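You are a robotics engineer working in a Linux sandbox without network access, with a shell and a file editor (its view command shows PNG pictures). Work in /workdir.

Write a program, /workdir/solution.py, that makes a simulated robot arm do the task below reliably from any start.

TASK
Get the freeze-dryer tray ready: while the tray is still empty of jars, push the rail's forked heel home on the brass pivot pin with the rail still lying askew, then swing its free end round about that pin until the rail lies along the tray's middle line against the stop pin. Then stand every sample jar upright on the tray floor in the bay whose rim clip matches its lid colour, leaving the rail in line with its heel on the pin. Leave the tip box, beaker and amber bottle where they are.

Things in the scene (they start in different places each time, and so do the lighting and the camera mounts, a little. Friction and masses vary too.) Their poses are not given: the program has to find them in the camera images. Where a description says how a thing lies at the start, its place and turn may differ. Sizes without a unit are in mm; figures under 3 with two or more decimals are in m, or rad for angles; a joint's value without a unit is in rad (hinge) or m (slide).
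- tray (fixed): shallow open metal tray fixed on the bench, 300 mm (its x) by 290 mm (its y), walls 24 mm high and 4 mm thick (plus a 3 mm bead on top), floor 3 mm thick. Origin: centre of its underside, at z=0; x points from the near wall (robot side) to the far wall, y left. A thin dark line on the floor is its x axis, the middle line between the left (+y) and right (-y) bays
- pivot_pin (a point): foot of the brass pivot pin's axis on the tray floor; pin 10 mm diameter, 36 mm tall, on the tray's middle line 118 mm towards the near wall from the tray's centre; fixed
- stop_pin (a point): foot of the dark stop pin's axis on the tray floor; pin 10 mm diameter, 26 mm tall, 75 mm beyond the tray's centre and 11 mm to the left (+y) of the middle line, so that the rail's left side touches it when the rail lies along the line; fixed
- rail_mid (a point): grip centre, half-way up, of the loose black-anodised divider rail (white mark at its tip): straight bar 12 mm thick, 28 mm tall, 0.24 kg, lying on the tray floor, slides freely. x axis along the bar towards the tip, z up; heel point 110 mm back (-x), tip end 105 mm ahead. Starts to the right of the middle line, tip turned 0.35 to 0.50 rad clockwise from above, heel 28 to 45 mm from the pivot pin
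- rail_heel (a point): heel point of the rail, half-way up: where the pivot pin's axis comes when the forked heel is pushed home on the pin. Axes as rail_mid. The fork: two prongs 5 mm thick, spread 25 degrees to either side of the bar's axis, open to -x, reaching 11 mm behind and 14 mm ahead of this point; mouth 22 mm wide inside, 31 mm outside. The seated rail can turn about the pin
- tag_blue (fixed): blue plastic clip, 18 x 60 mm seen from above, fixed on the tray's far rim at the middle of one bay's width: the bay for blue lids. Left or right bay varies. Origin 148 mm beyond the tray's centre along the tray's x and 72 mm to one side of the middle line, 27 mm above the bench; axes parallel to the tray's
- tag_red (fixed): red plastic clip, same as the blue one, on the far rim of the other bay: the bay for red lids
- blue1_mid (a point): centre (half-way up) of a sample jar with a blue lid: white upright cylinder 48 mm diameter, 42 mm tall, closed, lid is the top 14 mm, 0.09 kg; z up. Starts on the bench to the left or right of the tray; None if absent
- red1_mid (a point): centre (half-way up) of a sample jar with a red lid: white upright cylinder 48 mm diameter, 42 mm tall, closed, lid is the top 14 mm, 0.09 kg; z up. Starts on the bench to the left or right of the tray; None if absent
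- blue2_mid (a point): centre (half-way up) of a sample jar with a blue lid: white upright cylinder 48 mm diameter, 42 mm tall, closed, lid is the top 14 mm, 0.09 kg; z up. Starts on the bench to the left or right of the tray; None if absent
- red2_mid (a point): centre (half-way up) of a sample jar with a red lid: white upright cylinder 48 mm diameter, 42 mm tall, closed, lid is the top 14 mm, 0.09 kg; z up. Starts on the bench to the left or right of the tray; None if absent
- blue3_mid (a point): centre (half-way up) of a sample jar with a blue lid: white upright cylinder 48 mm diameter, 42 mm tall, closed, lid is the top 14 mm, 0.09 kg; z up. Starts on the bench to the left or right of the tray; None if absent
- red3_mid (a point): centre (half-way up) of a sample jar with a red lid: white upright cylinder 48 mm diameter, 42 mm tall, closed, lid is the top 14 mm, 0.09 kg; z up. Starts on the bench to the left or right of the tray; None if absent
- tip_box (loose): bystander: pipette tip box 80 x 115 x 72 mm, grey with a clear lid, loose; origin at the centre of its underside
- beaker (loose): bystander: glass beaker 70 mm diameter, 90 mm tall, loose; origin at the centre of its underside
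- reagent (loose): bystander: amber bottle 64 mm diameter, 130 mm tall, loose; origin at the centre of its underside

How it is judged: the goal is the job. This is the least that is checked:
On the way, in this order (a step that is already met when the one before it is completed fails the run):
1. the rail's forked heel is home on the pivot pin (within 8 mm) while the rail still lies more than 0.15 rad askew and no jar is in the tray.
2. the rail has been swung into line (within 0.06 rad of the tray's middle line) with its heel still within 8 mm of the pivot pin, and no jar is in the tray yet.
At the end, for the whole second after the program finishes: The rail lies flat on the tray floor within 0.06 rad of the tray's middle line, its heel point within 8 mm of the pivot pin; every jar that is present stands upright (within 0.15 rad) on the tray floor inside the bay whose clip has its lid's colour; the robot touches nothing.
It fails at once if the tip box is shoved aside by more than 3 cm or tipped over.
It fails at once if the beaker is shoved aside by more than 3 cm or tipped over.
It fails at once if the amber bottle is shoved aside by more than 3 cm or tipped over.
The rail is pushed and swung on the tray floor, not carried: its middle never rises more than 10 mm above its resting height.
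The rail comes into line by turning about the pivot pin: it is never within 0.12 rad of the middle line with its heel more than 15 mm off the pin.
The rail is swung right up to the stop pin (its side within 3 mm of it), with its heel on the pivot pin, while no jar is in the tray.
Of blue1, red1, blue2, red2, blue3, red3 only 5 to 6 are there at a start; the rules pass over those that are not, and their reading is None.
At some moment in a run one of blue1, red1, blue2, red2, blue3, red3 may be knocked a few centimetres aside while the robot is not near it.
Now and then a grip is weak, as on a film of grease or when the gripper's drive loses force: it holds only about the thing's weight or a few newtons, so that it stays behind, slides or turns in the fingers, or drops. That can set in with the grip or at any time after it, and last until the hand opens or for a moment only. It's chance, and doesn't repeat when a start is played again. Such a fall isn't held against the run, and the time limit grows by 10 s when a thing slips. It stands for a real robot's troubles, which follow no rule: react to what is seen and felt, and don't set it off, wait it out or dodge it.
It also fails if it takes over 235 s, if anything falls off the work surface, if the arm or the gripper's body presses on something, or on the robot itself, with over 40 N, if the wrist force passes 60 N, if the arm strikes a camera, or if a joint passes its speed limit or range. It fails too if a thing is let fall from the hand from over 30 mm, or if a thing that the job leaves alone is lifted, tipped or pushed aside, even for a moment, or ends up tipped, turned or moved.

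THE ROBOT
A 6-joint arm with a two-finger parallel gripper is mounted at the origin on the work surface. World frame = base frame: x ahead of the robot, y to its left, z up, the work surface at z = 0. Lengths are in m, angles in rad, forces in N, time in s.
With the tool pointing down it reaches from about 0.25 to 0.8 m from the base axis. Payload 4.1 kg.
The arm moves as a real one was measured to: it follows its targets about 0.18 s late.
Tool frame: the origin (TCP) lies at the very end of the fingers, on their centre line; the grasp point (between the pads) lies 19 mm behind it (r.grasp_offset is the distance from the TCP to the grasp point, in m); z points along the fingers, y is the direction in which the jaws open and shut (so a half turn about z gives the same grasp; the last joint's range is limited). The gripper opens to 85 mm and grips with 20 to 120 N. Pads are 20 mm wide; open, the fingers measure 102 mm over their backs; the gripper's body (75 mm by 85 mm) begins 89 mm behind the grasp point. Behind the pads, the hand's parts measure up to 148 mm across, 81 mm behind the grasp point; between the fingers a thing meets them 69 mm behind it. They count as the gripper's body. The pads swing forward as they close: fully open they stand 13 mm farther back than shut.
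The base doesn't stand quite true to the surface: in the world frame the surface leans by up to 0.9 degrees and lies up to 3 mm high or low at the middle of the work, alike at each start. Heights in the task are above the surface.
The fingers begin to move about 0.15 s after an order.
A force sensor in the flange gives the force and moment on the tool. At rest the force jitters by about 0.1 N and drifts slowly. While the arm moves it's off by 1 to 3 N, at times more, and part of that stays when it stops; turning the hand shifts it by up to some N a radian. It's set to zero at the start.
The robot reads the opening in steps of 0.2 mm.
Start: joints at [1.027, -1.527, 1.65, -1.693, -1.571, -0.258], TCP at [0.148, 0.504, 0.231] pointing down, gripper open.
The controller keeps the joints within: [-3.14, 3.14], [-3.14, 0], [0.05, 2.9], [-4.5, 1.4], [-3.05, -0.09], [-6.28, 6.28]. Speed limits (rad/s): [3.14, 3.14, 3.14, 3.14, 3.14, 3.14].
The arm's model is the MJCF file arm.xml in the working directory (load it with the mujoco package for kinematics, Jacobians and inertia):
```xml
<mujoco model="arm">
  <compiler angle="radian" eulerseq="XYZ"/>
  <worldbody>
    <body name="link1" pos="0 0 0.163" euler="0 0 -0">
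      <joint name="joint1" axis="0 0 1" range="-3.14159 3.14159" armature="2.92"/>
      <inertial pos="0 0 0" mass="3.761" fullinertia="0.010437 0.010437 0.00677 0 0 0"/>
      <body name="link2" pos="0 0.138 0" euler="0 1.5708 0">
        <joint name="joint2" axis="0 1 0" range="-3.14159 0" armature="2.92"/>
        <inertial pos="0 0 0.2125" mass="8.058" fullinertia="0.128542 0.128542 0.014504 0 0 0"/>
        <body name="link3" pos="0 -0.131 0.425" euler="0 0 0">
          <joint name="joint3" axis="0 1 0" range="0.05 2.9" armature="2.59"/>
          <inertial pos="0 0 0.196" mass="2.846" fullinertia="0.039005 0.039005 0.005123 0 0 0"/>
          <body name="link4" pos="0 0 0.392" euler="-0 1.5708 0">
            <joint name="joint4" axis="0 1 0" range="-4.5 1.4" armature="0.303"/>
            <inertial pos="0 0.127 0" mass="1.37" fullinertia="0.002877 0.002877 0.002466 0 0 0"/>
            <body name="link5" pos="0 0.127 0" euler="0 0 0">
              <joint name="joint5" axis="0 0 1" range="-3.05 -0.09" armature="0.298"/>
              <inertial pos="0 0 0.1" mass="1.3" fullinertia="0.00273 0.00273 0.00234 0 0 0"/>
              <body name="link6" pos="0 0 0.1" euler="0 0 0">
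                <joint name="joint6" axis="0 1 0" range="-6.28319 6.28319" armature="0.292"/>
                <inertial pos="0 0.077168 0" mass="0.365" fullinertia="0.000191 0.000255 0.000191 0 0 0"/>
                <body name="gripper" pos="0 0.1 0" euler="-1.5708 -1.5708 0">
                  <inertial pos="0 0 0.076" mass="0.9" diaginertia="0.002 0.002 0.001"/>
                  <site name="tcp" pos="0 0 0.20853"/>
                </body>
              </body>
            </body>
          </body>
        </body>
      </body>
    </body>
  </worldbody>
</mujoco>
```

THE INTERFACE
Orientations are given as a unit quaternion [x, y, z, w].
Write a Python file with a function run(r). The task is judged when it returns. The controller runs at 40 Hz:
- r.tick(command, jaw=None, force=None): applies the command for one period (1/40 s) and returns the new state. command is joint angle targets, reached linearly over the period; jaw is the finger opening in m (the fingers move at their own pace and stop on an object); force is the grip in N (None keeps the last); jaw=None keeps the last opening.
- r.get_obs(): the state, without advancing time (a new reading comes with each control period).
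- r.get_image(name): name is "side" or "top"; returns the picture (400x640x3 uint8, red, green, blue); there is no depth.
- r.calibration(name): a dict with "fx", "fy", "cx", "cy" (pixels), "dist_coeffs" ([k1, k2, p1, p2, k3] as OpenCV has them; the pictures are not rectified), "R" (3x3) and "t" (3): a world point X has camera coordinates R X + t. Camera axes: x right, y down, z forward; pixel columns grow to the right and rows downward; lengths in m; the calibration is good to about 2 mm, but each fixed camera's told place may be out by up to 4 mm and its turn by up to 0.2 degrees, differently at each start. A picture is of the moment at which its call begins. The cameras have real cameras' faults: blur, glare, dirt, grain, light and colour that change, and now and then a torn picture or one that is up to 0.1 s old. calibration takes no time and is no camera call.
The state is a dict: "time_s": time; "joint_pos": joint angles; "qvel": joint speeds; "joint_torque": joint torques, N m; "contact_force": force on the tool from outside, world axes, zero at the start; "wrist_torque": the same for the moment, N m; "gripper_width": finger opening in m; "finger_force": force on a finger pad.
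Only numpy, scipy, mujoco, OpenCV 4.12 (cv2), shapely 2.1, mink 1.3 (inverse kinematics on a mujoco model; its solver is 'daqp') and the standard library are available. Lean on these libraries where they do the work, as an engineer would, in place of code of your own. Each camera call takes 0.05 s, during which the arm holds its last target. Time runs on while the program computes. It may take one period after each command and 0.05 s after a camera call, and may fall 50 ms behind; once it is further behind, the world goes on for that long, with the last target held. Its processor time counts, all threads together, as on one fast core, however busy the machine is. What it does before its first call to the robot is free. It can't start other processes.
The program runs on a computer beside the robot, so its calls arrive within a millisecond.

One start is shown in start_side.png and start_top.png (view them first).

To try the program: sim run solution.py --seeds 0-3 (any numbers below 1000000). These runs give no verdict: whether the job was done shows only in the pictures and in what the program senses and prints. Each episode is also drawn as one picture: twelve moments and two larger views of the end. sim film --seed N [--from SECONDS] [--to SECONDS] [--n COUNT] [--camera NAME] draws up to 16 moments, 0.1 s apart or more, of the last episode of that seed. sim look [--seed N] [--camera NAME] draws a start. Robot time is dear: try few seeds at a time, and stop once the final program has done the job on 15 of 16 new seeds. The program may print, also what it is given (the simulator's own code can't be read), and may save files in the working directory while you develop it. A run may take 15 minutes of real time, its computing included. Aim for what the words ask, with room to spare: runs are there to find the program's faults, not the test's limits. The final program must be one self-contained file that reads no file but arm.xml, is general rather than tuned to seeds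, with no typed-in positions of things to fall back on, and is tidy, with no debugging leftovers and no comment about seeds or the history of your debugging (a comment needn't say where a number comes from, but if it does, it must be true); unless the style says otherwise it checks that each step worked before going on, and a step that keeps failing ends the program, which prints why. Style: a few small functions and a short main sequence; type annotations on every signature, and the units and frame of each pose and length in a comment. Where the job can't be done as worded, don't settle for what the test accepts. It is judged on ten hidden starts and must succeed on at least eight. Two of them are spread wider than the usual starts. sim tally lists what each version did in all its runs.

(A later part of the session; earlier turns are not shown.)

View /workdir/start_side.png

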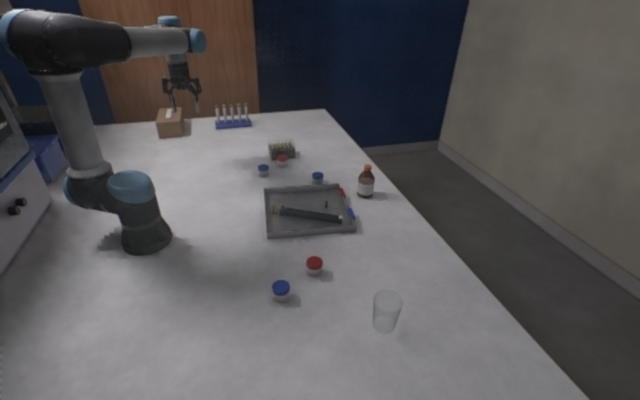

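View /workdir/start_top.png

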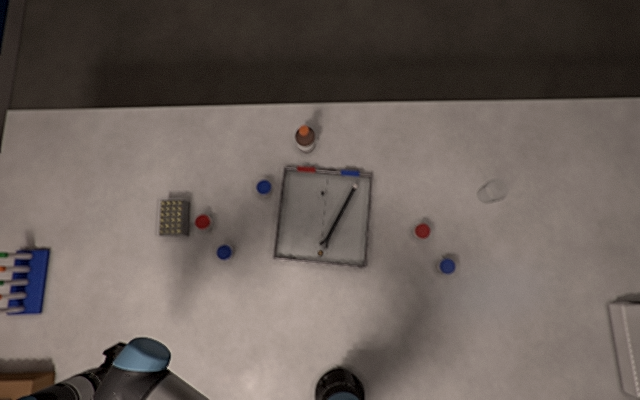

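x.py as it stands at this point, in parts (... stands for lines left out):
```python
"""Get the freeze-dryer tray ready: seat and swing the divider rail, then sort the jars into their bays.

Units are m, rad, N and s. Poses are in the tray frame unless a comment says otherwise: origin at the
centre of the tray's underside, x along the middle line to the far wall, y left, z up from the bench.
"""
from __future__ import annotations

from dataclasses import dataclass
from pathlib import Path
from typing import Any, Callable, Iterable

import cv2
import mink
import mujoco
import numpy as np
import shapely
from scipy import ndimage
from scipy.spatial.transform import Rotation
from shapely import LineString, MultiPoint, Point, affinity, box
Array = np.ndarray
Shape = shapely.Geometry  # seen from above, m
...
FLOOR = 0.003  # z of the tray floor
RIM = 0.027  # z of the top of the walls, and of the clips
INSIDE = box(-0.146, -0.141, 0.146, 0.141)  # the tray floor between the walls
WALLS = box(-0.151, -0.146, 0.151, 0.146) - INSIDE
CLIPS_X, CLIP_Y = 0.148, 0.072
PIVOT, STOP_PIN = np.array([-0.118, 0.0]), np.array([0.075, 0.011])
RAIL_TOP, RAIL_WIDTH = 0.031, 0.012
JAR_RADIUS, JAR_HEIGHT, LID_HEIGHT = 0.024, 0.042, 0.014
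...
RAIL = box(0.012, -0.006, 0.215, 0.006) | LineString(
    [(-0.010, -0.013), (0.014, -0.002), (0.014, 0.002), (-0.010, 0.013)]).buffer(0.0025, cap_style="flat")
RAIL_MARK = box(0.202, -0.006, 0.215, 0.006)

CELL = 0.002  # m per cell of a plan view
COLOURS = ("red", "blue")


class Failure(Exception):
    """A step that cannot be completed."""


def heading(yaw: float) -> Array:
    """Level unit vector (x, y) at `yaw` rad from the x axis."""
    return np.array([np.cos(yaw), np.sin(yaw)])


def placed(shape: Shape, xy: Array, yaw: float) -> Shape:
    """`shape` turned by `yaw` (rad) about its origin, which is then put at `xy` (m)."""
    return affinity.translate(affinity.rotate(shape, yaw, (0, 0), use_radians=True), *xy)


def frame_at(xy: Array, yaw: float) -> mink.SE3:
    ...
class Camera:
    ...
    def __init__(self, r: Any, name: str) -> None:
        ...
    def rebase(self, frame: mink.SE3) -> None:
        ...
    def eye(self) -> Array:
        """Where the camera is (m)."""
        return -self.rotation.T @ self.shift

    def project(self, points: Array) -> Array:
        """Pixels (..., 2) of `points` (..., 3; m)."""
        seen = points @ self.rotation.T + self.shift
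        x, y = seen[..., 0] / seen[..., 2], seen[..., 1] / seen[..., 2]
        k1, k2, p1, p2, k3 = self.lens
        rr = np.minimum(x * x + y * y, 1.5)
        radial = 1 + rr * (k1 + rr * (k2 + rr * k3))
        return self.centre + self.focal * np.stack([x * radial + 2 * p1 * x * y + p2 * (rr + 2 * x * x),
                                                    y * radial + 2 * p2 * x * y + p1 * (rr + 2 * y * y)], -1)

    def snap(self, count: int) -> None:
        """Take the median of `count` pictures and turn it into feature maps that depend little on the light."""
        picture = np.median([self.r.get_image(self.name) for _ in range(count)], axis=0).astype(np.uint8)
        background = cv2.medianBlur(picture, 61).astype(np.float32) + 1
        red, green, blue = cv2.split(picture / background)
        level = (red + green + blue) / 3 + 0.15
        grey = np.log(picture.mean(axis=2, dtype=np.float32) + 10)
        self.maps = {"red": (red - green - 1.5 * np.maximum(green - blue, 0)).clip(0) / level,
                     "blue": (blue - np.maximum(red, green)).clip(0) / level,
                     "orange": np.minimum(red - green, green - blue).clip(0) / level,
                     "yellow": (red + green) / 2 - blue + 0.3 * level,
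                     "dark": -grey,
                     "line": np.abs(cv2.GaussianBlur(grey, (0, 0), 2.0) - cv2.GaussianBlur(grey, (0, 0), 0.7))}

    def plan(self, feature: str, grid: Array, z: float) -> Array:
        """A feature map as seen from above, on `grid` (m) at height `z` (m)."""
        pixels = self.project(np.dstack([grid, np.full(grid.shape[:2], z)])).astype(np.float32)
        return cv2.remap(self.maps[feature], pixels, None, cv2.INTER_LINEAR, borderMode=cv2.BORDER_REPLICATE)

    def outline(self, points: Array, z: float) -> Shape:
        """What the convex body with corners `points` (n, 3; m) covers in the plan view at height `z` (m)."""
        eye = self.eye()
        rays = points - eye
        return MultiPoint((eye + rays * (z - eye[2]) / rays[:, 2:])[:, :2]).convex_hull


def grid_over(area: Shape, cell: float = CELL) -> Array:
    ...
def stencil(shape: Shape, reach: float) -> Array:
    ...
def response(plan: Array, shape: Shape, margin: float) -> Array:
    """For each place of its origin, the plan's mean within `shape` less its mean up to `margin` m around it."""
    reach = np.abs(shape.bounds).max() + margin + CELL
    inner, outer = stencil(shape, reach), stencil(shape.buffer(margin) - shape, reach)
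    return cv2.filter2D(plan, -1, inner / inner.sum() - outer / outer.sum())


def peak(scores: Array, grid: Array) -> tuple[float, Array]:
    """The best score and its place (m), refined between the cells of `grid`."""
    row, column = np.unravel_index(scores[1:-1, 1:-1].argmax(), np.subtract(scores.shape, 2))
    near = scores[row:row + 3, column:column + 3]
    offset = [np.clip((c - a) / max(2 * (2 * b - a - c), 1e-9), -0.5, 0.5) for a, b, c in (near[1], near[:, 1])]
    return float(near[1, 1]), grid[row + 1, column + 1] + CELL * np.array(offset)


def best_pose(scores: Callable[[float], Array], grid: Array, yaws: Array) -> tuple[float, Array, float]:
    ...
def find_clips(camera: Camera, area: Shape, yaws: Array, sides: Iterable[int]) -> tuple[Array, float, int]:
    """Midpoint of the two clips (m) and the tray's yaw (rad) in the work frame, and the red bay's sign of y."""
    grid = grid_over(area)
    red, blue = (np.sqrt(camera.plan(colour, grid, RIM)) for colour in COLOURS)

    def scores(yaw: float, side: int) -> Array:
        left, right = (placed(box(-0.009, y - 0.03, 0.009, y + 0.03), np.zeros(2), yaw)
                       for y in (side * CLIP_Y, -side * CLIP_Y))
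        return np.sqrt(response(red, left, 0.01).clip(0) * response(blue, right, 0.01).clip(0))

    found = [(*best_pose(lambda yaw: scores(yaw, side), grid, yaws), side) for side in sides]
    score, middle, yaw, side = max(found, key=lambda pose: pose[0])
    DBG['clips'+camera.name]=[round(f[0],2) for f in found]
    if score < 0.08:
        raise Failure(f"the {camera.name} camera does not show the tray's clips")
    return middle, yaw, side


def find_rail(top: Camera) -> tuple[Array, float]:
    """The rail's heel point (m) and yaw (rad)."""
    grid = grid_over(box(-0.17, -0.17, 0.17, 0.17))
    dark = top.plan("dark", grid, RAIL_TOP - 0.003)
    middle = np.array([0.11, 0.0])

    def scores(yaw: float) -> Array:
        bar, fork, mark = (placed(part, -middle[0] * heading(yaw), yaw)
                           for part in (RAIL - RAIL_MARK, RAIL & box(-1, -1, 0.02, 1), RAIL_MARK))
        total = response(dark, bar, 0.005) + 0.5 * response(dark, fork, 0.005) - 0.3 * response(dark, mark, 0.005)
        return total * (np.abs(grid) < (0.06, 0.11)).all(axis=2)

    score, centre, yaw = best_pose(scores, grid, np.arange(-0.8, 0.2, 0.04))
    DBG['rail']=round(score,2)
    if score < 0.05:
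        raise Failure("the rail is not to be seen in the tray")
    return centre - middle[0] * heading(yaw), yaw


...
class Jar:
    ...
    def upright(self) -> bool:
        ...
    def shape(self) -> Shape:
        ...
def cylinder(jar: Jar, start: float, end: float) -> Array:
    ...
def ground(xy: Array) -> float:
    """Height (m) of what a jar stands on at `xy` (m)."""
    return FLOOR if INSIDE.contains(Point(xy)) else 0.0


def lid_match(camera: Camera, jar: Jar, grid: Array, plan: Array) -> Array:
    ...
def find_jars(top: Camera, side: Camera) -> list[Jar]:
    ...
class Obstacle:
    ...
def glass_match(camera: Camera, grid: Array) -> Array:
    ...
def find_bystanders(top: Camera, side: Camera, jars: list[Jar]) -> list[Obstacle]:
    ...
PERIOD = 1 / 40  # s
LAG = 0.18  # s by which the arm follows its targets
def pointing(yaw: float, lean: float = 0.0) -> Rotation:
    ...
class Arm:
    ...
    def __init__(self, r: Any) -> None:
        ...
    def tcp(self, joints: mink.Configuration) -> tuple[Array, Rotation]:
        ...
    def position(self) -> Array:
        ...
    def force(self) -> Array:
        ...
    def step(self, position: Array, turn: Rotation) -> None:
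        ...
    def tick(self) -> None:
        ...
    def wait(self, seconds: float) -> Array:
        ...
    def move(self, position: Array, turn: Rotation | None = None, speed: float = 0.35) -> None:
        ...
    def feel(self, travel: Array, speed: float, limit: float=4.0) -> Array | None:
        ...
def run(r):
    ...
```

```bash
cd /workdir; cat > solution.py <<'E'
"""Get the freeze-dryer tray ready: seat and swing the divider rail, then sort the jars into their bays.

Units are m, rad, N and s. Poses are in the tray frame unless a comment says otherwise: origin at the
centre of the tray's underside, x along the middle line to the far wall, y left, z up from the bench.
"""
from dataclasses import dataclass, field
from typing import Any, Callable, Iterable

import cv2
import mink
import mujoco
import numpy as np
import shapely
from scipy import ndimage
from scipy.spatial.transform import Rotation
from shapely import LineString, MultiPoint, Point, affinity, box

Array = np.ndarray
Shape = shapely.Geometry  # seen from above, m
Pose = tuple[Array, Rotation]  # of the TCP: position in m, and turn

# The things (m, tray frame).
FLOOR, RIM = 0.003, 0.027  # z of the tray floor; z of the clips and the top of the walls
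HALF_LENGTH, HALF_WIDTH = 0.146, 0.141  # to the inner faces of the walls
INSIDE = box(-HALF_LENGTH, -HALF_WIDTH, HALF_LENGTH, HALF_WIDTH)
TRAY = box(-0.151, -0.146, 0.151, 0.146)
CLIP_X, CLIP_Y = 0.148, 0.072
PIVOT, STOP_PIN = np.array([-0.118, 0.0]), np.array([0.075, 0.011])
RAIL_TOP, RAIL_WIDTH, RAIL_MID = 0.031, 0.012, 0.11  # RAIL_MID is counted from the heel point
JAR_RADIUS, JAR_HEIGHT, LID_HEIGHT = 0.024, 0.042, 0.014
LID_Z = JAR_HEIGHT - LID_HEIGHT / 2
BENCH = box(-0.42, -0.7, 0.36, 0.7)  # the part that is searched
COLOURS = ("red", "blue")
# The rail's outline (m, rail frame: origin at the heel point, x towards the tip).
FORK = LineString([(-0.010, -0.013), (0.014, -0.002), (0.014, 0.002), (-0.010, 0.013)]).buffer(0.0025, cap_style="flat")
RAIL = FORK | box(0.012, -0.006, 0.215, 0.006)
RAIL_MARK = box(0.202, -0.006, 0.215, 0.006)

# The robot.
PERIOD, SETTLE = 1 / 40, 0.35  # s: control period; time for the arm to catch up with its target
PAD_HALF_WIDTH = 0.01  # m
JAR_OPENING, RAIL_OPENING = 0.072, 0.036  # m
JAR_GRIP, RAIL_GRIP = 20.0, 40.0  # N
TRAVEL_Z = 0.15  # m, TCP above everything on the bench
PARK = np.array([0.26, 0.0, TRAVEL_Z])  # m, base frame: hides the work from neither camera
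CREEP = 0.005  # m/s at which the stiff arm meets something hard with a modest force

CELL = 0.002  # m per cell of a plan view
UP = np.array([0.0, 0.0, 1.0])


class Failure(Exception):
    """A step that cannot be completed."""


# ------------------------------------------------------------------------------------------ geometry

def heading(yaw: float | Array) -> Array:
    """Level unit vector (x, y) at `yaw` rad from the x axis."""
    return np.array([np.cos(yaw), np.sin(yaw)])


def placed(shape: Shape, yaw: float, xy: Iterable[float] = (0.0, 0.0)) -> Shape:
    """`shape` turned by `yaw` (rad) about its origin, which is then put at `xy` (m)."""
    return affinity.translate(affinity.rotate(shape, yaw, (0, 0), use_radians=True), *xy)


def rigid(position: Array, turn: Rotation) -> mink.SE3:
    """The frame at `position` (m) with `turn`, in the frame that these are given in."""
    return mink.SE3.from_rotation_and_translation(mink.SO3.from_matrix(turn.as_matrix()), position)


def pointing(yaw: float, lean: float = 0.0) -> Rotation:
    """Tool down, jaws square to the direction `yaw` (rad), fingertips swung that way by `lean` (rad)."""
    return Rotation.from_euler("ZYX", [yaw, -lean, np.pi])


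def ground(xy: Array) -> float:
    """Height (m) of what a jar stands on at `xy` (m)."""
    return FLOOR if INSIDE.contains(Point(xy)) else 0.0


@dataclass
class Prism:
    """The room that a thing takes: its outline, from the bench up to `top` (m)."""
    shape: Shape
    top: float

    def corners(self) -> Array:
        """Points (n, 3; m) round its foot and its top."""
        ring = np.array(self.shape.exterior.coords)
        return np.vstack([np.c_[ring, np.full(len(ring), z)] for z in (0.0, self.top)])


@dataclass(eq=False)
class Jar:
    colour: str
    xy: Array  # of its middle, m
    axis: Array  # unit vector from its foot to its lid

    def upright(self) -> bool:
        return self.axis[2] > 0.5

    def lying(self) -> bool:
        return abs(self.axis[2]) < 0.5

    def rims(self, start: float, end: float) -> Array:
        """Points (n, 3; m) round the jar at `start` and at `end` m along its axis from its middle."""
        across = np.cross(UP, self.axis) if self.lying() else np.array([1.0, 0.0, 0.0])
        ring = JAR_RADIUS * heading(np.arange(24) * np.pi / 12).T @ [across, np.cross(self.axis, across)]
        middle = np.r_[self.xy, ground(self.xy) + (JAR_RADIUS if self.lying() else JAR_HEIGHT / 2)]
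        return np.vstack([middle + ring + along * self.axis for along in (start, end)])

    def prism(self) -> Prism:
        points = self.rims(-JAR_HEIGHT / 2, JAR_HEIGHT / 2)
        return Prism(MultiPoint(points[:, :2]).convex_hull, points[:, 2].max())


# -------------------------------------------------------------------------------------------- seeing

class Camera:
    """A fixed camera with its latest picture. Its frame is the base frame at first, then the tray frame."""

    def __init__(self, r: Any, name: str) -> None:
        self.r, self.name = r, name
        told = r.calibration(name)
        self.focal, self.centre = np.array([told["fx"], told["fy"]]), np.array([told["cx"], told["cy"]])  # px
        self.lens = told["dist_coeffs"]
        self.rotation, self.shift = np.array(told["R"]), np.array(told["t"])  # into camera axes, m
        self.maps: dict[str, Array] = {}

    def rebase(self, frame: mink.SE3) -> None:
        """Take points in `frame`, which is given in the present frame, from now on."""
        self.shift = self.shift + self.rotation @ frame.translation()
        self.rotation = self.rotation @ frame.rotation().as_matrix()

    def eye(self) -> Array:
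        """Where the camera is (m)."""
        return -self.rotation.T @ self.shift

    def project(self, points: Array) -> Array:
        """Pixels (..., 2) of `points` (..., 3; m)."""
        seen = points @ self.rotation.T + self.shift
        x, y = seen[..., 0] / seen[..., 2], seen[..., 1] / seen[..., 2]
        k1, k2, p1, p2, k3 = self.lens
        rr = np.minimum(x * x + y * y, 1.5)  # the lens model holds only within the picture
        radial = 1 + rr * (k1 + rr * (k2 + rr * k3))
        return self.centre + self.focal * np.stack([x * radial + 2 * p1 * x * y + p2 * (rr + 2 * x * x),
                                                    y * radial + 2 * p2 * x * y + p1 * (rr + 2 * y * y)], -1)

    def snap(self, count: int) -> None:
        """Take the median of `count` pictures and turn it into feature maps that depend little on the light."""
        picture = np.median([self.r.get_image(self.name) for _ in range(count)], axis=0).astype(np.uint8)
        red, green, blue = cv2.split(picture / (cv2.medianBlur(picture, 61).astype(np.float32) + 1))
        level = (red + green + blue) / 3 + 0.15
        self.maps = {"red": (red - green - 1.5 * np.maximum(green - blue, 0)).clip(0) / level,
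                     "blue": (blue - np.maximum(red, green)).clip(0) / level,
                     "orange": np.minimum(red - green, green - blue).clip(0) / level,
                     "yellow": (red + green) / 2 - blue + 0.3 * level,
                     "dark": -np.log(picture.mean(axis=2, dtype=np.float32) + 10)}

    def blank(self, colour: str, points: Array) -> None:
        """Wipe the convex body with corners `points` (n, 3; m) from a colour map."""
        cv2.fillConvexPoly(self.maps[colour], cv2.convexHull(self.project(points).round().astype(np.int32)), 0)

    def plan(self, feature: str, grid: Array, z: float) -> Array:
        """A feature map as seen from above, on `grid` (m) at height `z` (m)."""
        pixels = self.project(np.dstack([grid, np.full(grid.shape[:2], z)])).astype(np.float32)
        return cv2.remap(self.maps[feature], pixels, None, cv2.INTER_LINEAR, borderMode=cv2.BORDER_REPLICATE)

    def outline(self, points: Array, z: float) -> Shape:
        """What the convex body with corners `points` (n, 3; m) covers in the plan view at height `z` (m)."""
        eye = self.eye()
        rays = points - eye
        return shapely.multipoints((eye + rays * (z - eye[2]) / rays[:, 2:])[:, :2]).convex_hull


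def grid_over(area: Shape) -> Array:
    """The points (rows, columns, 2; m) of a plan view that covers `area`."""
    x0, y0, x1, y1 = area.bounds
    return np.dstack(np.meshgrid(np.arange(x0, x1, CELL), np.arange(y0, y1, CELL)))


def stencil(shape: Shape, reach: float) -> Array:
    """Slightly blurred plan view of `shape`, `reach` m to each side of the origin."""
    cells = round(reach / CELL)
    steps = np.arange(-2 * cells, 2 * cells + 1) * CELL / 2
    shapely.prepare(shape)
    fine = shapely.contains_xy(shape, *np.meshgrid(steps, steps)).astype(np.float32)
    return cv2.GaussianBlur(fine, (0, 0), 1.8)[::2, ::2].copy()


def contrast(plan: Array, shape: Shape, margin: float) -> Array:
    """For each place of its origin, the plan's mean within `shape` less its mean up to `margin` m around it."""
    reach = np.abs(shape.bounds).max() + margin + CELL
    inner, outer = stencil(shape, reach), stencil(shape.buffer(margin) - shape, reach)
    return cv2.filter2D(plan, -1, inner / inner.sum() - outer / outer.sum())


def peak(scores: Array, grid: Array) -> tuple[float, Array]:
    """The best score and its place (m), refined between the cells of `grid`."""
    row, column = np.unravel_index(scores[1:-1, 1:-1].argmax(), np.subtract(scores.shape, 2))
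    near = scores[row:row + 3, column:column + 3]
    offset = [np.clip((c - a) / max(2 * (2 * b - a - c), 1e-9), -0.5, 0.5) for a, b, c in (near[1], near[:, 1])]
    return float(near[1, 1]), grid[row + 1, column + 1] + CELL * np.array(offset)


def best_pose(scores: Callable[[float], Array], grid: Array, yaws: Array) -> tuple[float, Array, float]:
    """(score, place in m, yaw in rad) of the best cell of `scores(yaw)`, at or between the evenly spaced `yaws`."""
    coarse = max(yaws, key=lambda yaw: scores(yaw).max())
    fine = coarse + (yaws[1] - yaws[0]) * np.linspace(-0.6, 0.6, 9)
    return max(((*peak(scores(yaw), grid), yaw) for yaw in fine), key=lambda found: found[0])


def clip(sign: int) -> Shape:
    """The clip of the bay on the side `sign` of y (m, tray axes, from the point midway between the clips)."""
    return box(-0.009, sign * CLIP_Y - 0.03, 0.009, sign * CLIP_Y + 0.03)


def find_clips(camera: Camera, area: Shape, yaws: Array, red_sides: Iterable[int]) -> tuple[Array, float, int]:
    """Midpoint of the clips (m) and the tray's yaw (rad) in the camera's present frame, and the red bay's side."""
    grid = grid_over(area)
    # Clips are slim: what is left of a colour after an opening is a lid, and is taken out.
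    red, blue = (cv2.morphologyEx(np.sqrt(camera.plan(colour, grid, RIM)), cv2.MORPH_TOPHAT,
                                  cv2.getStructuringElement(cv2.MORPH_ELLIPSE, (19, 19))) for colour in COLOURS)

    def scores(yaw: float, side: int) -> Array:
        return np.sqrt(contrast(red, placed(clip(side), yaw), 0.01).clip(0)
                       * contrast(blue, placed(clip(-side), yaw), 0.01).clip(0))

    found = [(*best_pose(lambda yaw: scores(yaw, side), grid, yaws), side) for side in red_sides]
    score, middle, yaw, side = max(found, key=lambda pose: pose[0])
    if score < 0.04:
        raise Failure(f"the {camera.name} camera does not show the tray's clips")
    return middle, yaw, side


def find_rail(top: Camera, yaws: Array) -> tuple[Array, float]:
    """The rail's heel point (m) and its yaw (rad), which is sought among `yaws`."""
    grid = grid_over(box(-0.17, -0.17, 0.17, 0.17))
    dark = top.plan("dark", grid, RAIL_TOP - 0.003)
    possible = (np.abs(grid) < (0.06, 0.11)).all(axis=2)  # for the rail's middle

    def scores(yaw: float) -> Array:
        return possible * sum(weight * contrast(dark, placed(part, yaw, -RAIL_MID * heading(yaw)), 0.005)
                              for part, weight in ((RAIL - RAIL_MARK, 1.0), (FORK, 0.3), (RAIL_MARK, -0.3)))

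    score, middle, yaw = best_pose(scores, grid, yaws)
    if score < 0.05:
        raise Failure("the rail is not to be seen in the tray")
    return middle - RAIL_MID * heading(yaw), yaw


def lid_match(camera: Camera, jar: Jar, plan: Array) -> Array:
    """For each place of `jar` in `plan`, the correlation with as much of its lid as `camera` would see."""
    split = JAR_HEIGHT / 2 - LID_HEIGHT
    lid = camera.outline(jar.rims(split, JAR_HEIGHT / 2), LID_Z)
    if jar.axis @ (camera.eye() - np.r_[jar.xy, LID_Z]) < 0:
        lid = lid - camera.outline(jar.rims(-JAR_HEIGHT / 2, split), LID_Z)
    template = stencil(affinity.translate(lid, *-jar.xy), 0.044 if jar.upright() else 0.064)
    return cv2.matchTemplate(np.pad(plan, len(template) // 2), template, cv2.TM_CCOEFF_NORMED)


def fit_jar(cameras: list[Camera], colour: str, xy: Array) -> tuple[float, Jar]:
    """The jar that best explains the patch of `colour` at `xy` (m), and how well it does (1 at best)."""
    grid = grid_over(Point(xy).buffer(0.11))
    distance = np.linalg.norm(grid - xy, axis=2)
    plans = [camera.plan(colour, grid, LID_Z) for camera in cameras]
    score, place = peak(lid_match(cameras[0], Jar(colour, xy, UP), plans[0]) * (distance < 0.02), grid)
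    if score > 0.92:
        return score, Jar(colour, place, UP)
    # No clean disc from above: try every way of lying, and trust each camera as far as it sees the colour.
    weights = np.array([np.percentile(plan[distance < 0.04], 95) for plan in plans]) * (2, 1) + 1e-6
    fits = []
    for axis in [UP, -UP] + [np.r_[heading(yaw), 0.0] for yaw in np.arange(24) * np.pi / 12]:
        matches = [lid_match(camera, Jar(colour, xy, axis), plan) for camera, plan in zip(cameras, plans)]
        score, place = peak(np.average(matches, axis=0, weights=weights) * (distance < 0.045), grid)
        fits.append((score, Jar(colour, place, axis)))
    return max(fits, key=lambda fit: fit[0])


def find_jars(cameras: list[Camera], expected: dict[str, int]) -> list[Jar]:
    """The jars in view; a poorer fit is accepted while there are fewer of a colour than `expected`."""
    grid = grid_over(BENCH)
    jars: list[Jar] = []
    for colour in COLOURS:
        fits: list[tuple[float, Jar]] = []
        tried: list[Array] = []
        for camera, least in zip(cameras, (0.05, 0.1)):
            scores = contrast(camera.plan(colour, grid, LID_Z), Point(0, 0).buffer(0.02), 0.012)
            for xy in grid[(scores == ndimage.maximum_filter(scores, 21)) & (scores > least)]:
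                if all(np.linalg.norm(xy - other) > 0.035 for other in tried):
                    tried.append(xy)
                    fits.append(fit_jar(cameras, colour, xy))
        for score, jar in sorted(fits, key=lambda fit: -fit[0]):
            count = sum(other.colour == colour for other in jars)
            apart = all(np.linalg.norm(jar.xy - other.xy) > 0.035 for other in jars if other.colour == colour)
            if apart and count < 3 and (score > 0.88 and jar.upright() or score > 0.55 and count < expected[colour]):
                jars.append(jar)
    return jars


def find_bottle(top: Camera) -> Prism:
    """The amber bottle, by its orange cap."""
    grid = grid_over(BENCH)
    scores = contrast(top.plan("orange", grid, 0.122), Point(0, 0).buffer(0.015), 0.01)
    scores -= contrast(top.plan("red", grid, 0.122), Point(0, 0).buffer(0.02), 0.012).clip(0) / 2
    _, xy = peak(scores * (np.abs(grid) > 0.17).any(axis=2), grid)
    return Prism(Point(xy).buffer(0.032), 0.13)


def find_tip_box(top: Camera) -> Prism:
    """The tip box, by its four rows of six yellow tips, 18 mm apart."""
    grid = grid_over(BENCH)
    yellow, off_tray = top.plan("yellow", grid, 0.06), (np.abs(grid) > 0.17).any(axis=2)
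    tips = MultiPoint([(0.018 * i, 0.018 * j) for i in np.arange(-2.5, 3) for j in np.arange(-1.5, 2)]).buffer(0.004)
    _, xy, yaw = best_pose(lambda yaw: contrast(yellow, placed(tips, yaw), 0.005) * off_tray,
                           grid, np.arange(-np.pi / 2, np.pi / 2, 0.1))
    return Prism(placed(box(-0.0575, -0.04, 0.0575, 0.04), yaw, xy), 0.072)


def beaker_at(xy: Array) -> Prism:
    """The beaker standing at `xy` (m)."""
    return Prism(Point(xy).buffer(0.035), 0.09)


def glass_match(camera: Camera, grid: Array) -> Array:
    """For each place on `grid` (m), how like the beaker's faint silhouette the picture is there."""
    z, tile, reach = 0.045, 60, 50  # m, cells, cells; the silhouette is drawn anew for each tile
    dark = cv2.GaussianBlur(camera.plan("dark", grid, z), (0, 0), 1)
    detail = dark - cv2.GaussianBlur(dark, (0, 0), 5)
    solid = ndimage.maximum_filter(np.abs(detail), 13) > 0.14
    detail = np.pad(detail * ~solid, reach)
    scores = np.zeros(grid.shape[:2], np.float32)
    for row in range(0, grid.shape[0], tile):
        for column in range(0, grid.shape[1], tile):
            cells = np.s_[row:row + tile, column:column + tile]
            xy = grid[cells].mean(axis=(0, 1))
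            body = stencil(affinity.translate(camera.outline(beaker_at(xy).corners(), z), *-xy), reach * CELL)
            scores[cells] = cv2.matchTemplate(detail[row:row + tile + 2 * reach, column:column + tile + 2 * reach],
                                              body - cv2.GaussianBlur(body, (0, 0), 5), cv2.TM_CCOEFF_NORMED)
    return scores


def find_beaker(top: Camera, side: Camera, others: list[Prism]) -> Prism:
    """The glass beaker, where both cameras show it and none of the `others` stands."""
    grid = grid_over(BENCH)
    taken = shapely.union_all([TRAY] + [other.shape for other in others]).buffer(0.025)
    scores = glass_match(top, grid) + ndimage.maximum_filter(glass_match(side, grid), 5)
    return beaker_at(peak(scores * ~shapely.contains_xy(taken, grid[..., 0], grid[..., 1]), grid)[1])


# -------------------------------------------------------------------------------------------- moving

class Arm:
    """Cartesian motion of the TCP. Its frame is the base frame at first, then the tray frame."""

    def __init__(self, r: Any) -> None:
        model = mujoco.MjModel.from_xml_path("arm.xml")
        self.target, self.actual = mink.Configuration(model), mink.Configuration(model)
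        self.task = mink.FrameTask("tcp", "site", position_cost=1.0, orientation_cost=1.0)
        self.frame = mink.SE3.identity()  # given in the base frame
        self.r, self.state = r, r.get_obs()
        self.target.update(self.state["joint_pos"])
        self.opening, self.grip = self.width(), JAR_GRIP  # as ordered: m, N

    def rebase(self, frame: mink.SE3) -> None:
        """Take poses in `frame`, which is given in the present frame, from now on."""
        self.frame = self.frame @ frame

    def tcp(self, joints: mink.Configuration) -> Pose:
        pose = self.frame.inverse() @ joints.get_transform_frame_to_world("tcp", "site")
        return pose.translation(), Rotation.from_matrix(pose.rotation().as_matrix())

    def aim(self) -> Pose:
        """The pose last ordered."""
        return self.tcp(self.target)

    def pose(self) -> Pose:
        """The pose measured."""
        self.actual.update(self.state["joint_pos"])
        return self.tcp(self.actual)

    def force(self) -> Array:
        """Force on the tool (N), with the sensor's offset still in it."""
        return self.frame.rotation().as_matrix().T @ self.state["contact_force"]

    def width(self) -> float:
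        """Measured finger opening (m)."""
        return self.state["gripper_width"]

    def tick(self) -> None:
        self.state = self.r.tick(self.target.q, jaw=self.opening, force=self.grip)

    def step(self, position: Array, turn: Rotation) -> None:
        """Order the TCP to `position` (m) and `turn` within one period."""
        self.task.set_target(self.frame @ rigid(position, turn))
        for _ in range(2):
            self.target.integrate_inplace(mink.solve_ik(self.target, [self.task], PERIOD, "daqp", 1e-6), PERIOD)
        if np.linalg.norm(self.aim()[0] - position) > 0.005:
            raise Failure(f"the arm cannot reach {position.round(3)}")
        self.tick()

    def wait(self, seconds: float = SETTLE) -> Array:
        """Hold still; returns the mean force (N) of the last 0.1 s."""
        forces = []
        for _ in range(round(seconds / PERIOD)):
            self.tick()
            forces.append(self.force())
        return np.mean(forces[-4:], axis=0)

    def jaws(self, opening: float, grip: float = JAR_GRIP) -> float:
        """Order `opening` (m) with `grip` (N) and wait for the fingers to stop; returns the opening reached (m)."""
        self.opening, self.grip = opening, grip
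        self.wait(0.25)
        for _ in range(20):
            before = self.width()
            self.wait(0.1)
            if abs(self.width() - before) < 0.0003:
                break
        return self.width()

    def move(self, position: Array, turn: Rotation | None = None, stop: Callable[[], bool] = lambda: False) -> None:
        """Go smoothly and straight to `position` (m) and `turn`; breaks off when `stop` says so."""
        start, start_turn = self.aim()
        spin = np.zeros(3) if turn is None else (turn * start_turn.inv()).as_rotvec()
        length = np.linalg.norm(position - start)
        seconds = max(3.6 * length, 2 * np.sqrt(length), 0.7 * np.linalg.norm(spin) + 2.4 * length, 0.2)
        for t in np.linspace(0, 1, int(seconds / PERIOD) + 1)[1:]:
            if stop():
                return
            s = t * t * (3 - 2 * t)
            self.step(start + s * (position - start), Rotation.from_rotvec(s * spin) * start_turn)

    def move_z(self, z: float, stop: Callable[[], bool] = lambda: False) -> None:
        """Go straight up or down to the height `z` (m)."""
        self.move(np.r_[self.aim()[0][:2], z], stop=stop)

    def travel(self, xy: Array, turn: Rotation | None = None, z: float = TRAVEL_Z) -> None:
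        """Rise to `z` (m) if below it, then go to that height over `xy` (m)."""
        if self.aim()[0][2] < z - 0.001:
            self.move_z(z)
        self.move(np.r_[xy, z], turn)

    def feel_along(self, path: Callable[[float], Pose], seconds: float, limit: float) -> Pose | None:
        """Follow `path` evenly from 0 to 1 until the force changes by `limit` (N); returns the pose at that moment."""
        zero = self.wait()
        for t in np.arange(PERIOD, seconds + SETTLE, PERIOD):
            self.step(*path(min(t / seconds, 1.0)))
            push = self.force() - zero
            if np.linalg.norm(push) > limit:
                position, turn = self.pose()
                for give in (0.001, 0.001, 0.001, 0.0003):  # m; the first few check the arm's run-on
                    self.step(position + give * push / np.linalg.norm(push), turn)
                return position, turn
        return None

    def feel(self, offset: Array, speed: float = CREEP, limit: float = 4.0) -> Array | None:
        """Go straight by `offset` (m) at `speed` (m/s); returns where (m) the TCP was if `limit` (N) is met."""
        start, turn = self.aim()
        contact = self.feel_along(lambda s: (start + s * offset, turn), np.linalg.norm(offset) / speed + PERIOD, limit)
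        return None if contact is None else contact[0]


def pad_setback(opening: float) -> float:
    """How far (m) the fingertips stand behind the TCP at `opening` (m)."""
    return 0.013 * (opening / 0.085) ** 2.7


def clearance(position: Array, turn: Rotation, opening: float, obstacles: list[Prism]) -> float:
    """Least level gap (m) from the hand, at `position` (m) and `turn` and open by `opening` (m), to `obstacles`."""
    # Pads, finger links, knuckles, body and wrist as boxes (m, tool frame): half x, half y, from and to -z.
    parts = ((0.011, opening / 2 + 0.009, 0.0, 0.038), (0.02, opening / 2 + 0.025, 0.038, 0.06),
             (0.02, 0.074, 0.06, 0.105), (0.04, 0.06, 0.105, 0.21), (0.07, 0.16, 0.21, 0.38))
    gaps = [1.0]
    for half_x, half_y, near, far in parts:
        corners = position + turn.apply([(x, y, -z) for x in (-half_x, half_x) for y in (-half_y, half_y)
                                         for z in (near, far)])
        in_reach = [obstacle.shape for obstacle in obstacles if obstacle.top > corners[:, 2].min() - 0.001]
        gaps.extend(shapely.distance(shapely.multipoints(corners[:, :2]).convex_hull, in_reach))
    return min(gaps)


# ------------------------------------------------------------------------------------ the work place

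@dataclass
class Scene:
    """What is known of the things."""
    top: Camera
    side: Camera
    bay: dict[str, int]  # the sign of y of each colour's bay
    bottle: Prism
    bystanders: list[Prism] = field(default_factory=list)
    jars: list[Jar] = field(default_factory=list)
    counts: dict[str, int] = field(default_factory=lambda: dict.fromkeys(COLOURS, 0))  # most jars seen at once
    heel: Array = field(default_factory=lambda: np.zeros(2))  # the rail's heel point, m
    yaw: float = 0.0  # of the rail, rad
    set_down: list[Array] = field(default_factory=list)  # where jars were stood on the tray floor, m

    def update(self, rail_yaws: Array) -> None:
        """Find the rail, with a yaw among `rail_yaws` (rad), and the jars in the latest pictures."""
        for camera in (self.top, self.side):
            camera.blank("red", Prism(self.bottle.shape.buffer(0.005), 0.14).corners())
            for colour, sign in self.bay.items():
                corners = Prism(placed(clip(sign).buffer(0.003), 0, (CLIP_X, 0)), RIM + 0.003).corners()
                camera.blank(colour, np.maximum(corners, (-1, -1, RIM - 0.008)))
        self.heel, self.yaw = find_rail(self.top, rail_yaws)
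        self.jars = find_jars([self.top, self.side], self.counts)
        for colour in COLOURS:
            self.counts[colour] = max(self.counts[colour], sum(jar.colour == colour for jar in self.jars))

    def obstacles(self, but: Jar | None = None, rail: bool = True) -> list[Prism]:
        """All that stands on the bench, except the jar `but`, and the rail unless `rail`."""
        fixed = [Prism(TRAY - INSIDE, RIM), Prism(Point(PIVOT).buffer(0.005), 0.039),
                 Prism(Point(STOP_PIN).buffer(0.005), 0.029)]
        fixed += [Prism(placed(clip(sign), 0, (CLIP_X, 0)), RIM + 0.004) for sign in (-1, 1)]
        fixed += [Prism(placed(RAIL, self.yaw, self.heel), RAIL_TOP)] if rail else []
        return fixed + self.bystanders + [jar.prism() for jar in self.jars if jar is not but]


def touch(arm: Arm, offset: Array, speed: float, what: str) -> Array:
    """Where (m) the TCP is when the fingers meet `what`, which must lie within `offset` (m)."""
    contact = arm.feel(offset, speed)
    if contact is None:
        raise Failure(f"the fingers did not find {what}")
    return contact


def probe_tray(arm: Arm) -> mink.SE3:
    """The true tray frame in the one that the camera gave, by three touches on the floor and three on walls."""
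    left, near = np.array([0.0, 1.0, 0.0]), np.array([-1.0, 0.0, 0.0])
    wall_y, wall_x = HALF_WIDTH - PAD_HALF_WIDTH, HALF_LENGTH - PAD_HALF_WIDTH  # m, TCP when a pad's edge touches
    gap = 0.016  # m, more than the camera can be out
    floor, wall = [], []
    arm.opening = 0.0
    for xy, towards, yaw in (((0.07, wall_y - gap), left, np.pi / 2), ((-0.11, wall_y - gap), left, np.pi / 2),
                             ((gap - wall_x, -0.1), near, 0.0)):
        arm.travel(np.array(xy), pointing(yaw), 0.06 if floor else TRAVEL_Z)
        arm.move_z(floor[-1][2] + 0.006 if floor else FLOOR + 0.01)
        floor.append(touch(arm, -0.022 * UP, CREEP, "the tray floor"))
        arm.move(floor[-1] + 0.008 * UP)
        wall.append(touch(arm, 2 * gap * towards, 2 * CREEP, "the tray wall"))
        arm.move(wall[-1] - 0.006 * towards)
    z = np.cross(floor[1] - floor[0], floor[2] - floor[0])
    y = np.cross(z, wall[0] - wall[1])
    x, y, z = (axis / np.linalg.norm(axis) for axis in (np.cross(y, z), y, z))
    origin = x * (x @ wall[2] + wall_x) + y * (y @ wall[1] - wall_y) + z * (z @ floor[0] - FLOOR)
    turn = Rotation.from_matrix(np.c_[x, y, z])
    if turn.magnitude() > 0.06:
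        raise Failure("the tray as felt does not agree with the tray as seen")
    return rigid(origin, turn)


def survey(r: Any, arm: Arm) -> Scene:
    """Find the tray by sight and by touch, set the cameras true by it, and find everything else."""
    top, side = Camera(r, "top"), Camera(r, "side")
    top.snap(7)
    side.snap(7)
    within_reach = box(0.4, -0.45, 0.92, 0.45)  # m, base frame
    middle, yaw, red_side = find_clips(top, within_reach, np.arange(-0.6, 0.61, 0.06), (1, -1))
    arm.rebase(rigid(np.r_[middle - CLIP_X * heading(yaw), 0.0], Rotation.from_euler("z", yaw)))
    arm.rebase(probe_tray(arm))
    for camera in (top, side):
        camera.rebase(arm.frame)
        middle = find_clips(camera, Point(CLIP_X, 0).buffer(0.13), np.array([-0.01, 0.01]), [red_side])[0]
        camera.centre += camera.project(np.r_[middle, RIM]) - camera.project(np.array([CLIP_X, 0, RIM]))
    scene = Scene(top, side, {"red": red_side, "blue": -red_side}, find_bottle(top))
    scene.update(np.arange(-0.8, 0.0, 0.04))
    scene.bystanders = [scene.bottle, find_tip_box(top)]
    scene.bystanders.append(find_beaker(top, side, scene.obstacles()))
    return scene


def look(arm: Arm, scene: Scene) -> None:
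    """Take the arm out of the cameras' way and bring `scene` up to date."""
    arm.travel(arm.frame.inverse().apply(PARK)[:2], pointing(0.0))
    arm.wait()
    scene.top.snap(3)
    scene.side.snap(3)
    scene.update(np.arange(min(scene.yaw, 0.0) - 0.2, 0.05, 0.04))


def reach_down(arm: Arm, xy: Array, z: float, yaw: float, opening: float, lid: float) -> bool:
    """Bring the open hand down to `xy`, `z` (m), feeling its way past the height `lid` (m); False if it is blocked."""
    arm.opening = opening
    arm.travel(xy, pointing(yaw))
    arm.move_z(lid - pad_setback(opening) + 0.003)
    if arm.feel(-0.006 * UP, 1.4 * CREEP) is not None:
        return False
    arm.move_z(z)
    arm.wait(0.2)
    return True


# ------------------------------------------------------------------------------------------ the rail

def rail_grip(yaw: float, out: float = 0.0) -> Pose:
    """The hand on the rail's middle, with the rail at `yaw` (rad) and its heel `out` m short of the pivot pin."""
    return np.r_[PIVOT + (RAIL_MID + out) * heading(yaw), FLOOR + 0.008], pointing(yaw)


def push_home(arm: Arm, yaw: float) -> float | None:
    """Push the held rail, at `yaw` (rad), on to the pivot pin; returns `out` (m) there, None if no pin is felt."""
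    start = arm.aim()[0]
    contact = arm.feel(rail_grip(yaw, -0.004)[0] - start, CREEP, 6.0)
    out = np.inf if contact is None else (contact[:2] - PIVOT) @ heading(yaw) - RAIL_MID
    return out if out < 0.005 else None


def swing(arm: Arm, start: float, end: float, out: float, rate: float, limit: float) -> float | None:
    """Swing the held rail from yaw `start` to `end` (rad) at `rate` (rad/s); returns the yaw if `limit` (N) is met."""
    contact = arm.feel_along(lambda s: rail_grip(start + s * (end - start), out + 0.0008),
                             abs(end - start) / rate + PERIOD, limit)
    return None if contact is None else contact[1].as_euler("ZYX")[0]


def seat_and_swing(arm: Arm, scene: Scene) -> str | None:
    """With the rail in hand: push it home, then swing it to the stop pin. Returns what went wrong, if anything."""
    yaw = scene.yaw
    out = (scene.heel - PIVOT) @ heading(yaw)
    for ahead in (0.02, 0.006):  # m: fork in line with the pin, then nearly on it
        if out > ahead and arm.feel(rail_grip(yaw, ahead)[0] - arm.aim()[0], 0.02, 10.0) is not None:
            return "the rail ran into something"
    # The heel is felt for again before the rail comes near the middle line, in case it slid in the fingers.
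    for stage in (-0.18, -0.015):
        if yaw < stage:
            if (out := push_home(arm, yaw)) is None:
                return "the heel was not felt on the pivot pin"
            if swing(arm, yaw, stage, out, 0.15, 15.0) is not None:
                return "the swing was blocked"
            yaw = stage
    if (out := push_home(arm, yaw)) is None:
        return "the heel was not felt on the pivot pin"
    if swing(arm, yaw, 0.03, out, 0.025, 4.0) is None:
        return "the stop pin was not felt"
    return None


def rail_in_place(scene: Scene) -> bool:
    return np.linalg.norm(scene.heel - PIVOT) < 0.005 and abs(scene.yaw) < 0.025


def set_rail(arm: Arm, scene: Scene) -> None:
    """Seat the rail and swing it into line, until both the hand and the camera say that it is there."""
    for _ in range(4):
        middle, z = scene.heel + RAIL_MID * heading(scene.yaw), rail_grip(0.0)[0][2]
        if clearance(np.r_[middle, z], pointing(scene.yaw), RAIL_OPENING, scene.obstacles(rail=False)) <= 0:
            fault = "there is no room to grip the rail"
        elif not reach_down(arm, middle, z, scene.yaw, RAIL_OPENING, RAIL_TOP):
            fault = "the way down to the rail was blocked"
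        elif abs(arm.jaws(0.0, RAIL_GRIP) - RAIL_WIDTH) > 0.003:
            fault = "the fingers did not close on the rail"
        else:
            fault = seat_and_swing(arm, scene)
        arm.jaws(RAIL_OPENING)
        look(arm, scene)
        if fault is None and rail_in_place(scene):
            return
        print(fault or "the rail is not seen in its place")
    raise Failure("the rail could not be set")


# ------------------------------------------------------------------------------------------ the jars

@dataclass
class Grasp:
    jar: Jar
    yaw: float  # rad, as `pointing` takes it
    height: float  # of the TCP above what the jar rests on, m
    gap: float  # from the open hand to the nearest other thing, m


def choose_grasp(scene: Scene, jar: Jar) -> Grasp:
    """The grasp of `jar` with most room: deep if possible, else above the walls and the rail."""
    obstacles = scene.obstacles(but=jar)
    yaws, heights = np.arange(-6, 6) * np.pi / 12, (0.012, 0.0295 + FLOOR - ground(jar.xy))
    if jar.lying():
        along = (np.arctan2(jar.axis[1], jar.axis[0]) + np.pi / 2) % np.pi - np.pi / 2
        yaws, heights = [along], (0.008,)
    for height in heights:
        position = np.r_[jar.xy, ground(jar.xy) + height]
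        grasps = [Grasp(jar, yaw, height, clearance(position, pointing(yaw), JAR_OPENING, obstacles)) for yaw in yaws]
        best = max(grasps, key=lambda grasp: min(grasp.gap, 0.03) - 0.002 * abs(grasp.yaw))
        if best.gap > 0.004:
            break
    return best


def carry_height(start: Array, end: Array, obstacles: list[Prism]) -> float:
    """Height (m) of a jar's foot that clears all that lies near the way from `start` to `end` (m)."""
    way = LineString([start, end])
    return 0.02 + max([RIM] + [obstacle.top for obstacle in obstacles
                               if way.distance(obstacle.shape) < (0.09 if obstacle.top > 0.1 else 0.04)])


def choose_spot(scene: Scene, grasp: Grasp) -> Array:
    """A free spot (m) in the jar's bay, by choice one of three in a row, and with nothing tall on the way."""
    jar, obstacles = grasp.jar, scene.obstacles(but=grasp.jar)
    row = [(x, 0.075) for x in (0.095, 0.0, -0.095)]
    anywhere = [(x, y) for x in np.linspace(-0.11, 0.11, 12) for y in (0.055, 0.075, 0.095)]
    for spots, least in ((row, 0.012), (anywhere, 0.008), (anywhere, 0.002)):
        free = [xy for xy in np.array(spots) * (1, scene.bay[jar.colour])
                if clearance(np.r_[xy, FLOOR + 0.012], pointing(0.0), JAR_OPENING, obstacles) > least
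                and min(Point(xy).distance(other.shape) for other in obstacles) > JAR_RADIUS + least]
        if free:
            return min(free, key=lambda xy: 10 * carry_height(jar.xy, xy, obstacles) - np.linalg.norm(xy - jar.xy))
    raise Failure(f"there is no room in the {jar.colour} bay")


def pick(arm: Arm, grasp: Grasp) -> bool:
    """Close the fingers on the jar; False if they were blocked or do not hold it across its middle."""
    jar = grasp.jar
    return (reach_down(arm, jar.xy, ground(jar.xy) + grasp.height, grasp.yaw, JAR_OPENING, jar.prism().top)
            and abs(arm.jaws(0.0) - 2 * JAR_RADIUS) < 0.003)


def carry(arm: Arm, position: Array, turn: Rotation) -> bool:
    """Lift the held jar to the height of `position` (m) and take it there; False if it is lost on the way."""
    def lost() -> bool:
        return arm.width() < 2 * JAR_RADIUS - 0.008

    arm.move_z(position[2], lost)
    arm.wait(0.1)
    arm.move(position, turn, lost)
    return not lost()


def lower(arm: Arm, z: float) -> bool:
    """Lower the held jar until it rests, as it should with the TCP at `z` (m); False if it is on top of something."""
    contact = arm.feel((z + 0.003 - arm.aim()[0][2]) * UP, 0.025)
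    if contact is None:
        arm.feel(-0.005 * UP)
    return contact is None or contact[2] < z + 0.03


def put_in_bay(arm: Arm, scene: Scene, grasp: Grasp) -> str | None:
    """Take an upright jar to its bay. Returns what went wrong, if anything."""
    jar, spot = grasp.jar, choose_spot(scene, grasp)
    z = carry_height(jar.xy, spot, scene.obstacles(but=jar)) + grasp.height
    if not pick(arm, grasp):
        return "missed the jar"
    if not carry(arm, np.r_[spot, z], pointing(0.0)):
        return "lost the jar"
    if not lower(arm, FLOOR + grasp.height):
        if carry(arm, np.r_[jar.xy, z], pointing(grasp.yaw)):
            lower(arm, ground(jar.xy) + grasp.height)
        return "the spot in the bay was taken"
    scene.set_down.append(spot)
    return None


def in_bay(scene: Scene, jar: Jar) -> bool:
    """Whether `jar` stands in its bay: where one was set down, or too far from everything to be leaning on it."""
    if not (jar.upright() and INSIDE.contains(Point(jar.xy)) and jar.xy[1] * scene.bay[jar.colour] > 0):
        return False
    return (any(np.linalg.norm(jar.xy - spot) < 0.01 for spot in scene.set_down)
            or all(Point(jar.xy).distance(other.shape) > 0.045 for other in scene.obstacles(but=jar)))


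def sort_jars(arm: Arm, scene: Scene) -> None:
    """Move one jar at a time, looking afresh each time, until all are seen in their bays and the rail in line."""
    faults = 0
    while faults < 7:
        grasps = [choose_grasp(scene, jar) for jar in scene.jars if not in_bay(scene, jar)]
        if grasps:
            grasp = max(grasps, key=lambda grasp: min(grasp.gap, 0.015) - 0.01 * abs(grasp.jar.xy[1]))
            fault = put_in_bay(arm, scene, grasp)
            arm.jaws(JAR_OPENING)
        elif len(scene.jars) < max(5, sum(scene.counts.values())):
            fault = "a jar is not to be seen"
        elif not rail_in_place(scene):
            fault = "the rail has been moved"
            set_rail(arm, scene)
        else:
            return
        if fault:
            faults += 1
            print(fault)
        look(arm, scene)
    raise Failure("the jars could not be sorted")


def run(r: Any) -> None:
    arm = Arm(r)
    try:
        scene = survey(r, arm)
        set_rail(arm, scene)
        sort_jars(arm, scene)
        print(f"done: the rail is in line and {len(scene.jars)} jars stand in their bays")
    except Failure as failure:
        print(f"stopped: {failure}")
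E
cat > hook.py <<'E'

import pickle as _pk, time as _tm, os as _os
_LOG=[];_SN=[];_ARM=[];_PIC={}
_tick=Arm.tick
def _t(s):
    _tick(s);_ARM[:]=[s]
    _LOG.append(np.r_[s.state["time_s"], s.aim()[0], s.pose()[0], s.force(), s.width(), s.state["finger_force"], s.state['joint_pos']])
Arm.tick=_t
class _R:
    def __init__(s,r): s.r=r
    def __getattr__(s,n): return getattr(s.r,n)
    def get_image(s,n):
        i=s.r.get_image(n);_PIC[n]=(_PIC.get(n,[])+[i])[-3:];return i
_up=Scene.update
def _u(s,y):
    _up(s,y)
    t=_ARM[0].state['time_s']
    _SN.append(dict(t=t,pic=dict(_PIC),cam={c.name:(c.rotation,c.shift,c.centre.copy(),c.focal,c.lens) for c in(s.top,s.side)},bay=s.bay,bottle=s.bottle.shape,by=[(b.shape,b.top) for b in s.bystanders],counts=dict(s.counts),jars=[(j.colour,j.xy,j.axis) for j in s.jars]))
    if VERB: print(f't{t:.0f} rail',((s.heel-PIVOT)*1000).round(1),round(s.yaw,3),' '.join(f"{j.colour[0]}{j.xy[0]*1000:.0f},{j.xy[1]*1000:.0f}"+('' if j.upright() else str(j.axis.round(1))) for j in s.jars))
Scene.update=_u
_ph=push_home
def push_home(a,y):
    o=_ph(a,y);VERB and print(' home',None if o is None else round(o*1000,1),end='');return o
_sw=swing
def swing(*a):
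    o=_sw(*a)
    if o is not None and VERB: print(' stop',round(o,4))
    return o
_run=run
VERB=True
def run(r):
    try: (main if 'main' in globals() else _run)(_R(r))
    finally:
        n=len(_os.listdir('/workdir/logs'));n=f'{n:03d}_{_tm.time_ns()%1000}';print('log',n)
        _pk.dump(dict(log=np.array(_LOG),sn=_SN),open(f'/workdir/logs/{n}.pkl','wb'))
E
mkdir -p logs; cat solution.py hook.py > x.py; time sim run x.py --seeds 1
```

```text
seed 1: ran (137.94 s, 8.97 s of it while the program computed)
  peaks (forces smoothed over 0.04 s; joint_speed as a share of its limit): {'wrist_N': 11.83, 'joint_speed': 0.51}
  printed:
    t21 rail [ 35.6 -19.6] -0.48 r-39,318 r-37,241 r31,203 b-29,-324 b-180,-418 b-74,-447
     home -0.6 home -0.7 home -0.9 stop 0.0049
    t44 rail [ 0.6 -1. ] 0.0 r-68,378 r-37,241 r31,203 b-29,-324 b-180,-418 b-74,-447
    lost the jar
    t54 rail [ 0.5 -0.6] 0.0 r-68,378 r33,204 r-37,241 b-29,-324 b-180,-418 b-74,-447
    t68 rail [ 0.5 -0.6] 0.0 r-93,74 r-68,378 r-37,241 b-29,-324 b-180,-418 b-74,-447
    t81 rail [ 0.5 -0.7] 0.0 r-93,74 r96,75 r-68,379 b-29,-324 b-180,-418 b-74,-447
    t95 rail [ 0.5 -0.6] 0.0 r-93,74 r96,75 r-68,378 b96,-75 b-180,-418 b-74,-447
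    t108 rail [ 0.5 -0.6] 0.0 r-94,74 r0,75 r95,74 b96,-75 b-180,-418 b-74,-447
    t122 rail [ 0.6 -0.6] 0.0 r-94,74 r0,75 r96,74 b96,-75 b0,-75 b-74,-447
    t136 rail [ 0.5 -0.7] 0.0 r-94,74 r0,75 r96,74 b-94,-75 b96,-75 b1,-75
    done: the rail is in line and 6 jars stand in their bays
    log 000_783
seed 1 drawn, picture: /workdir/pics/film_38_1.png
1 run

real	2m4.338s
user	0m0.023s
sys	0m0.010s
```

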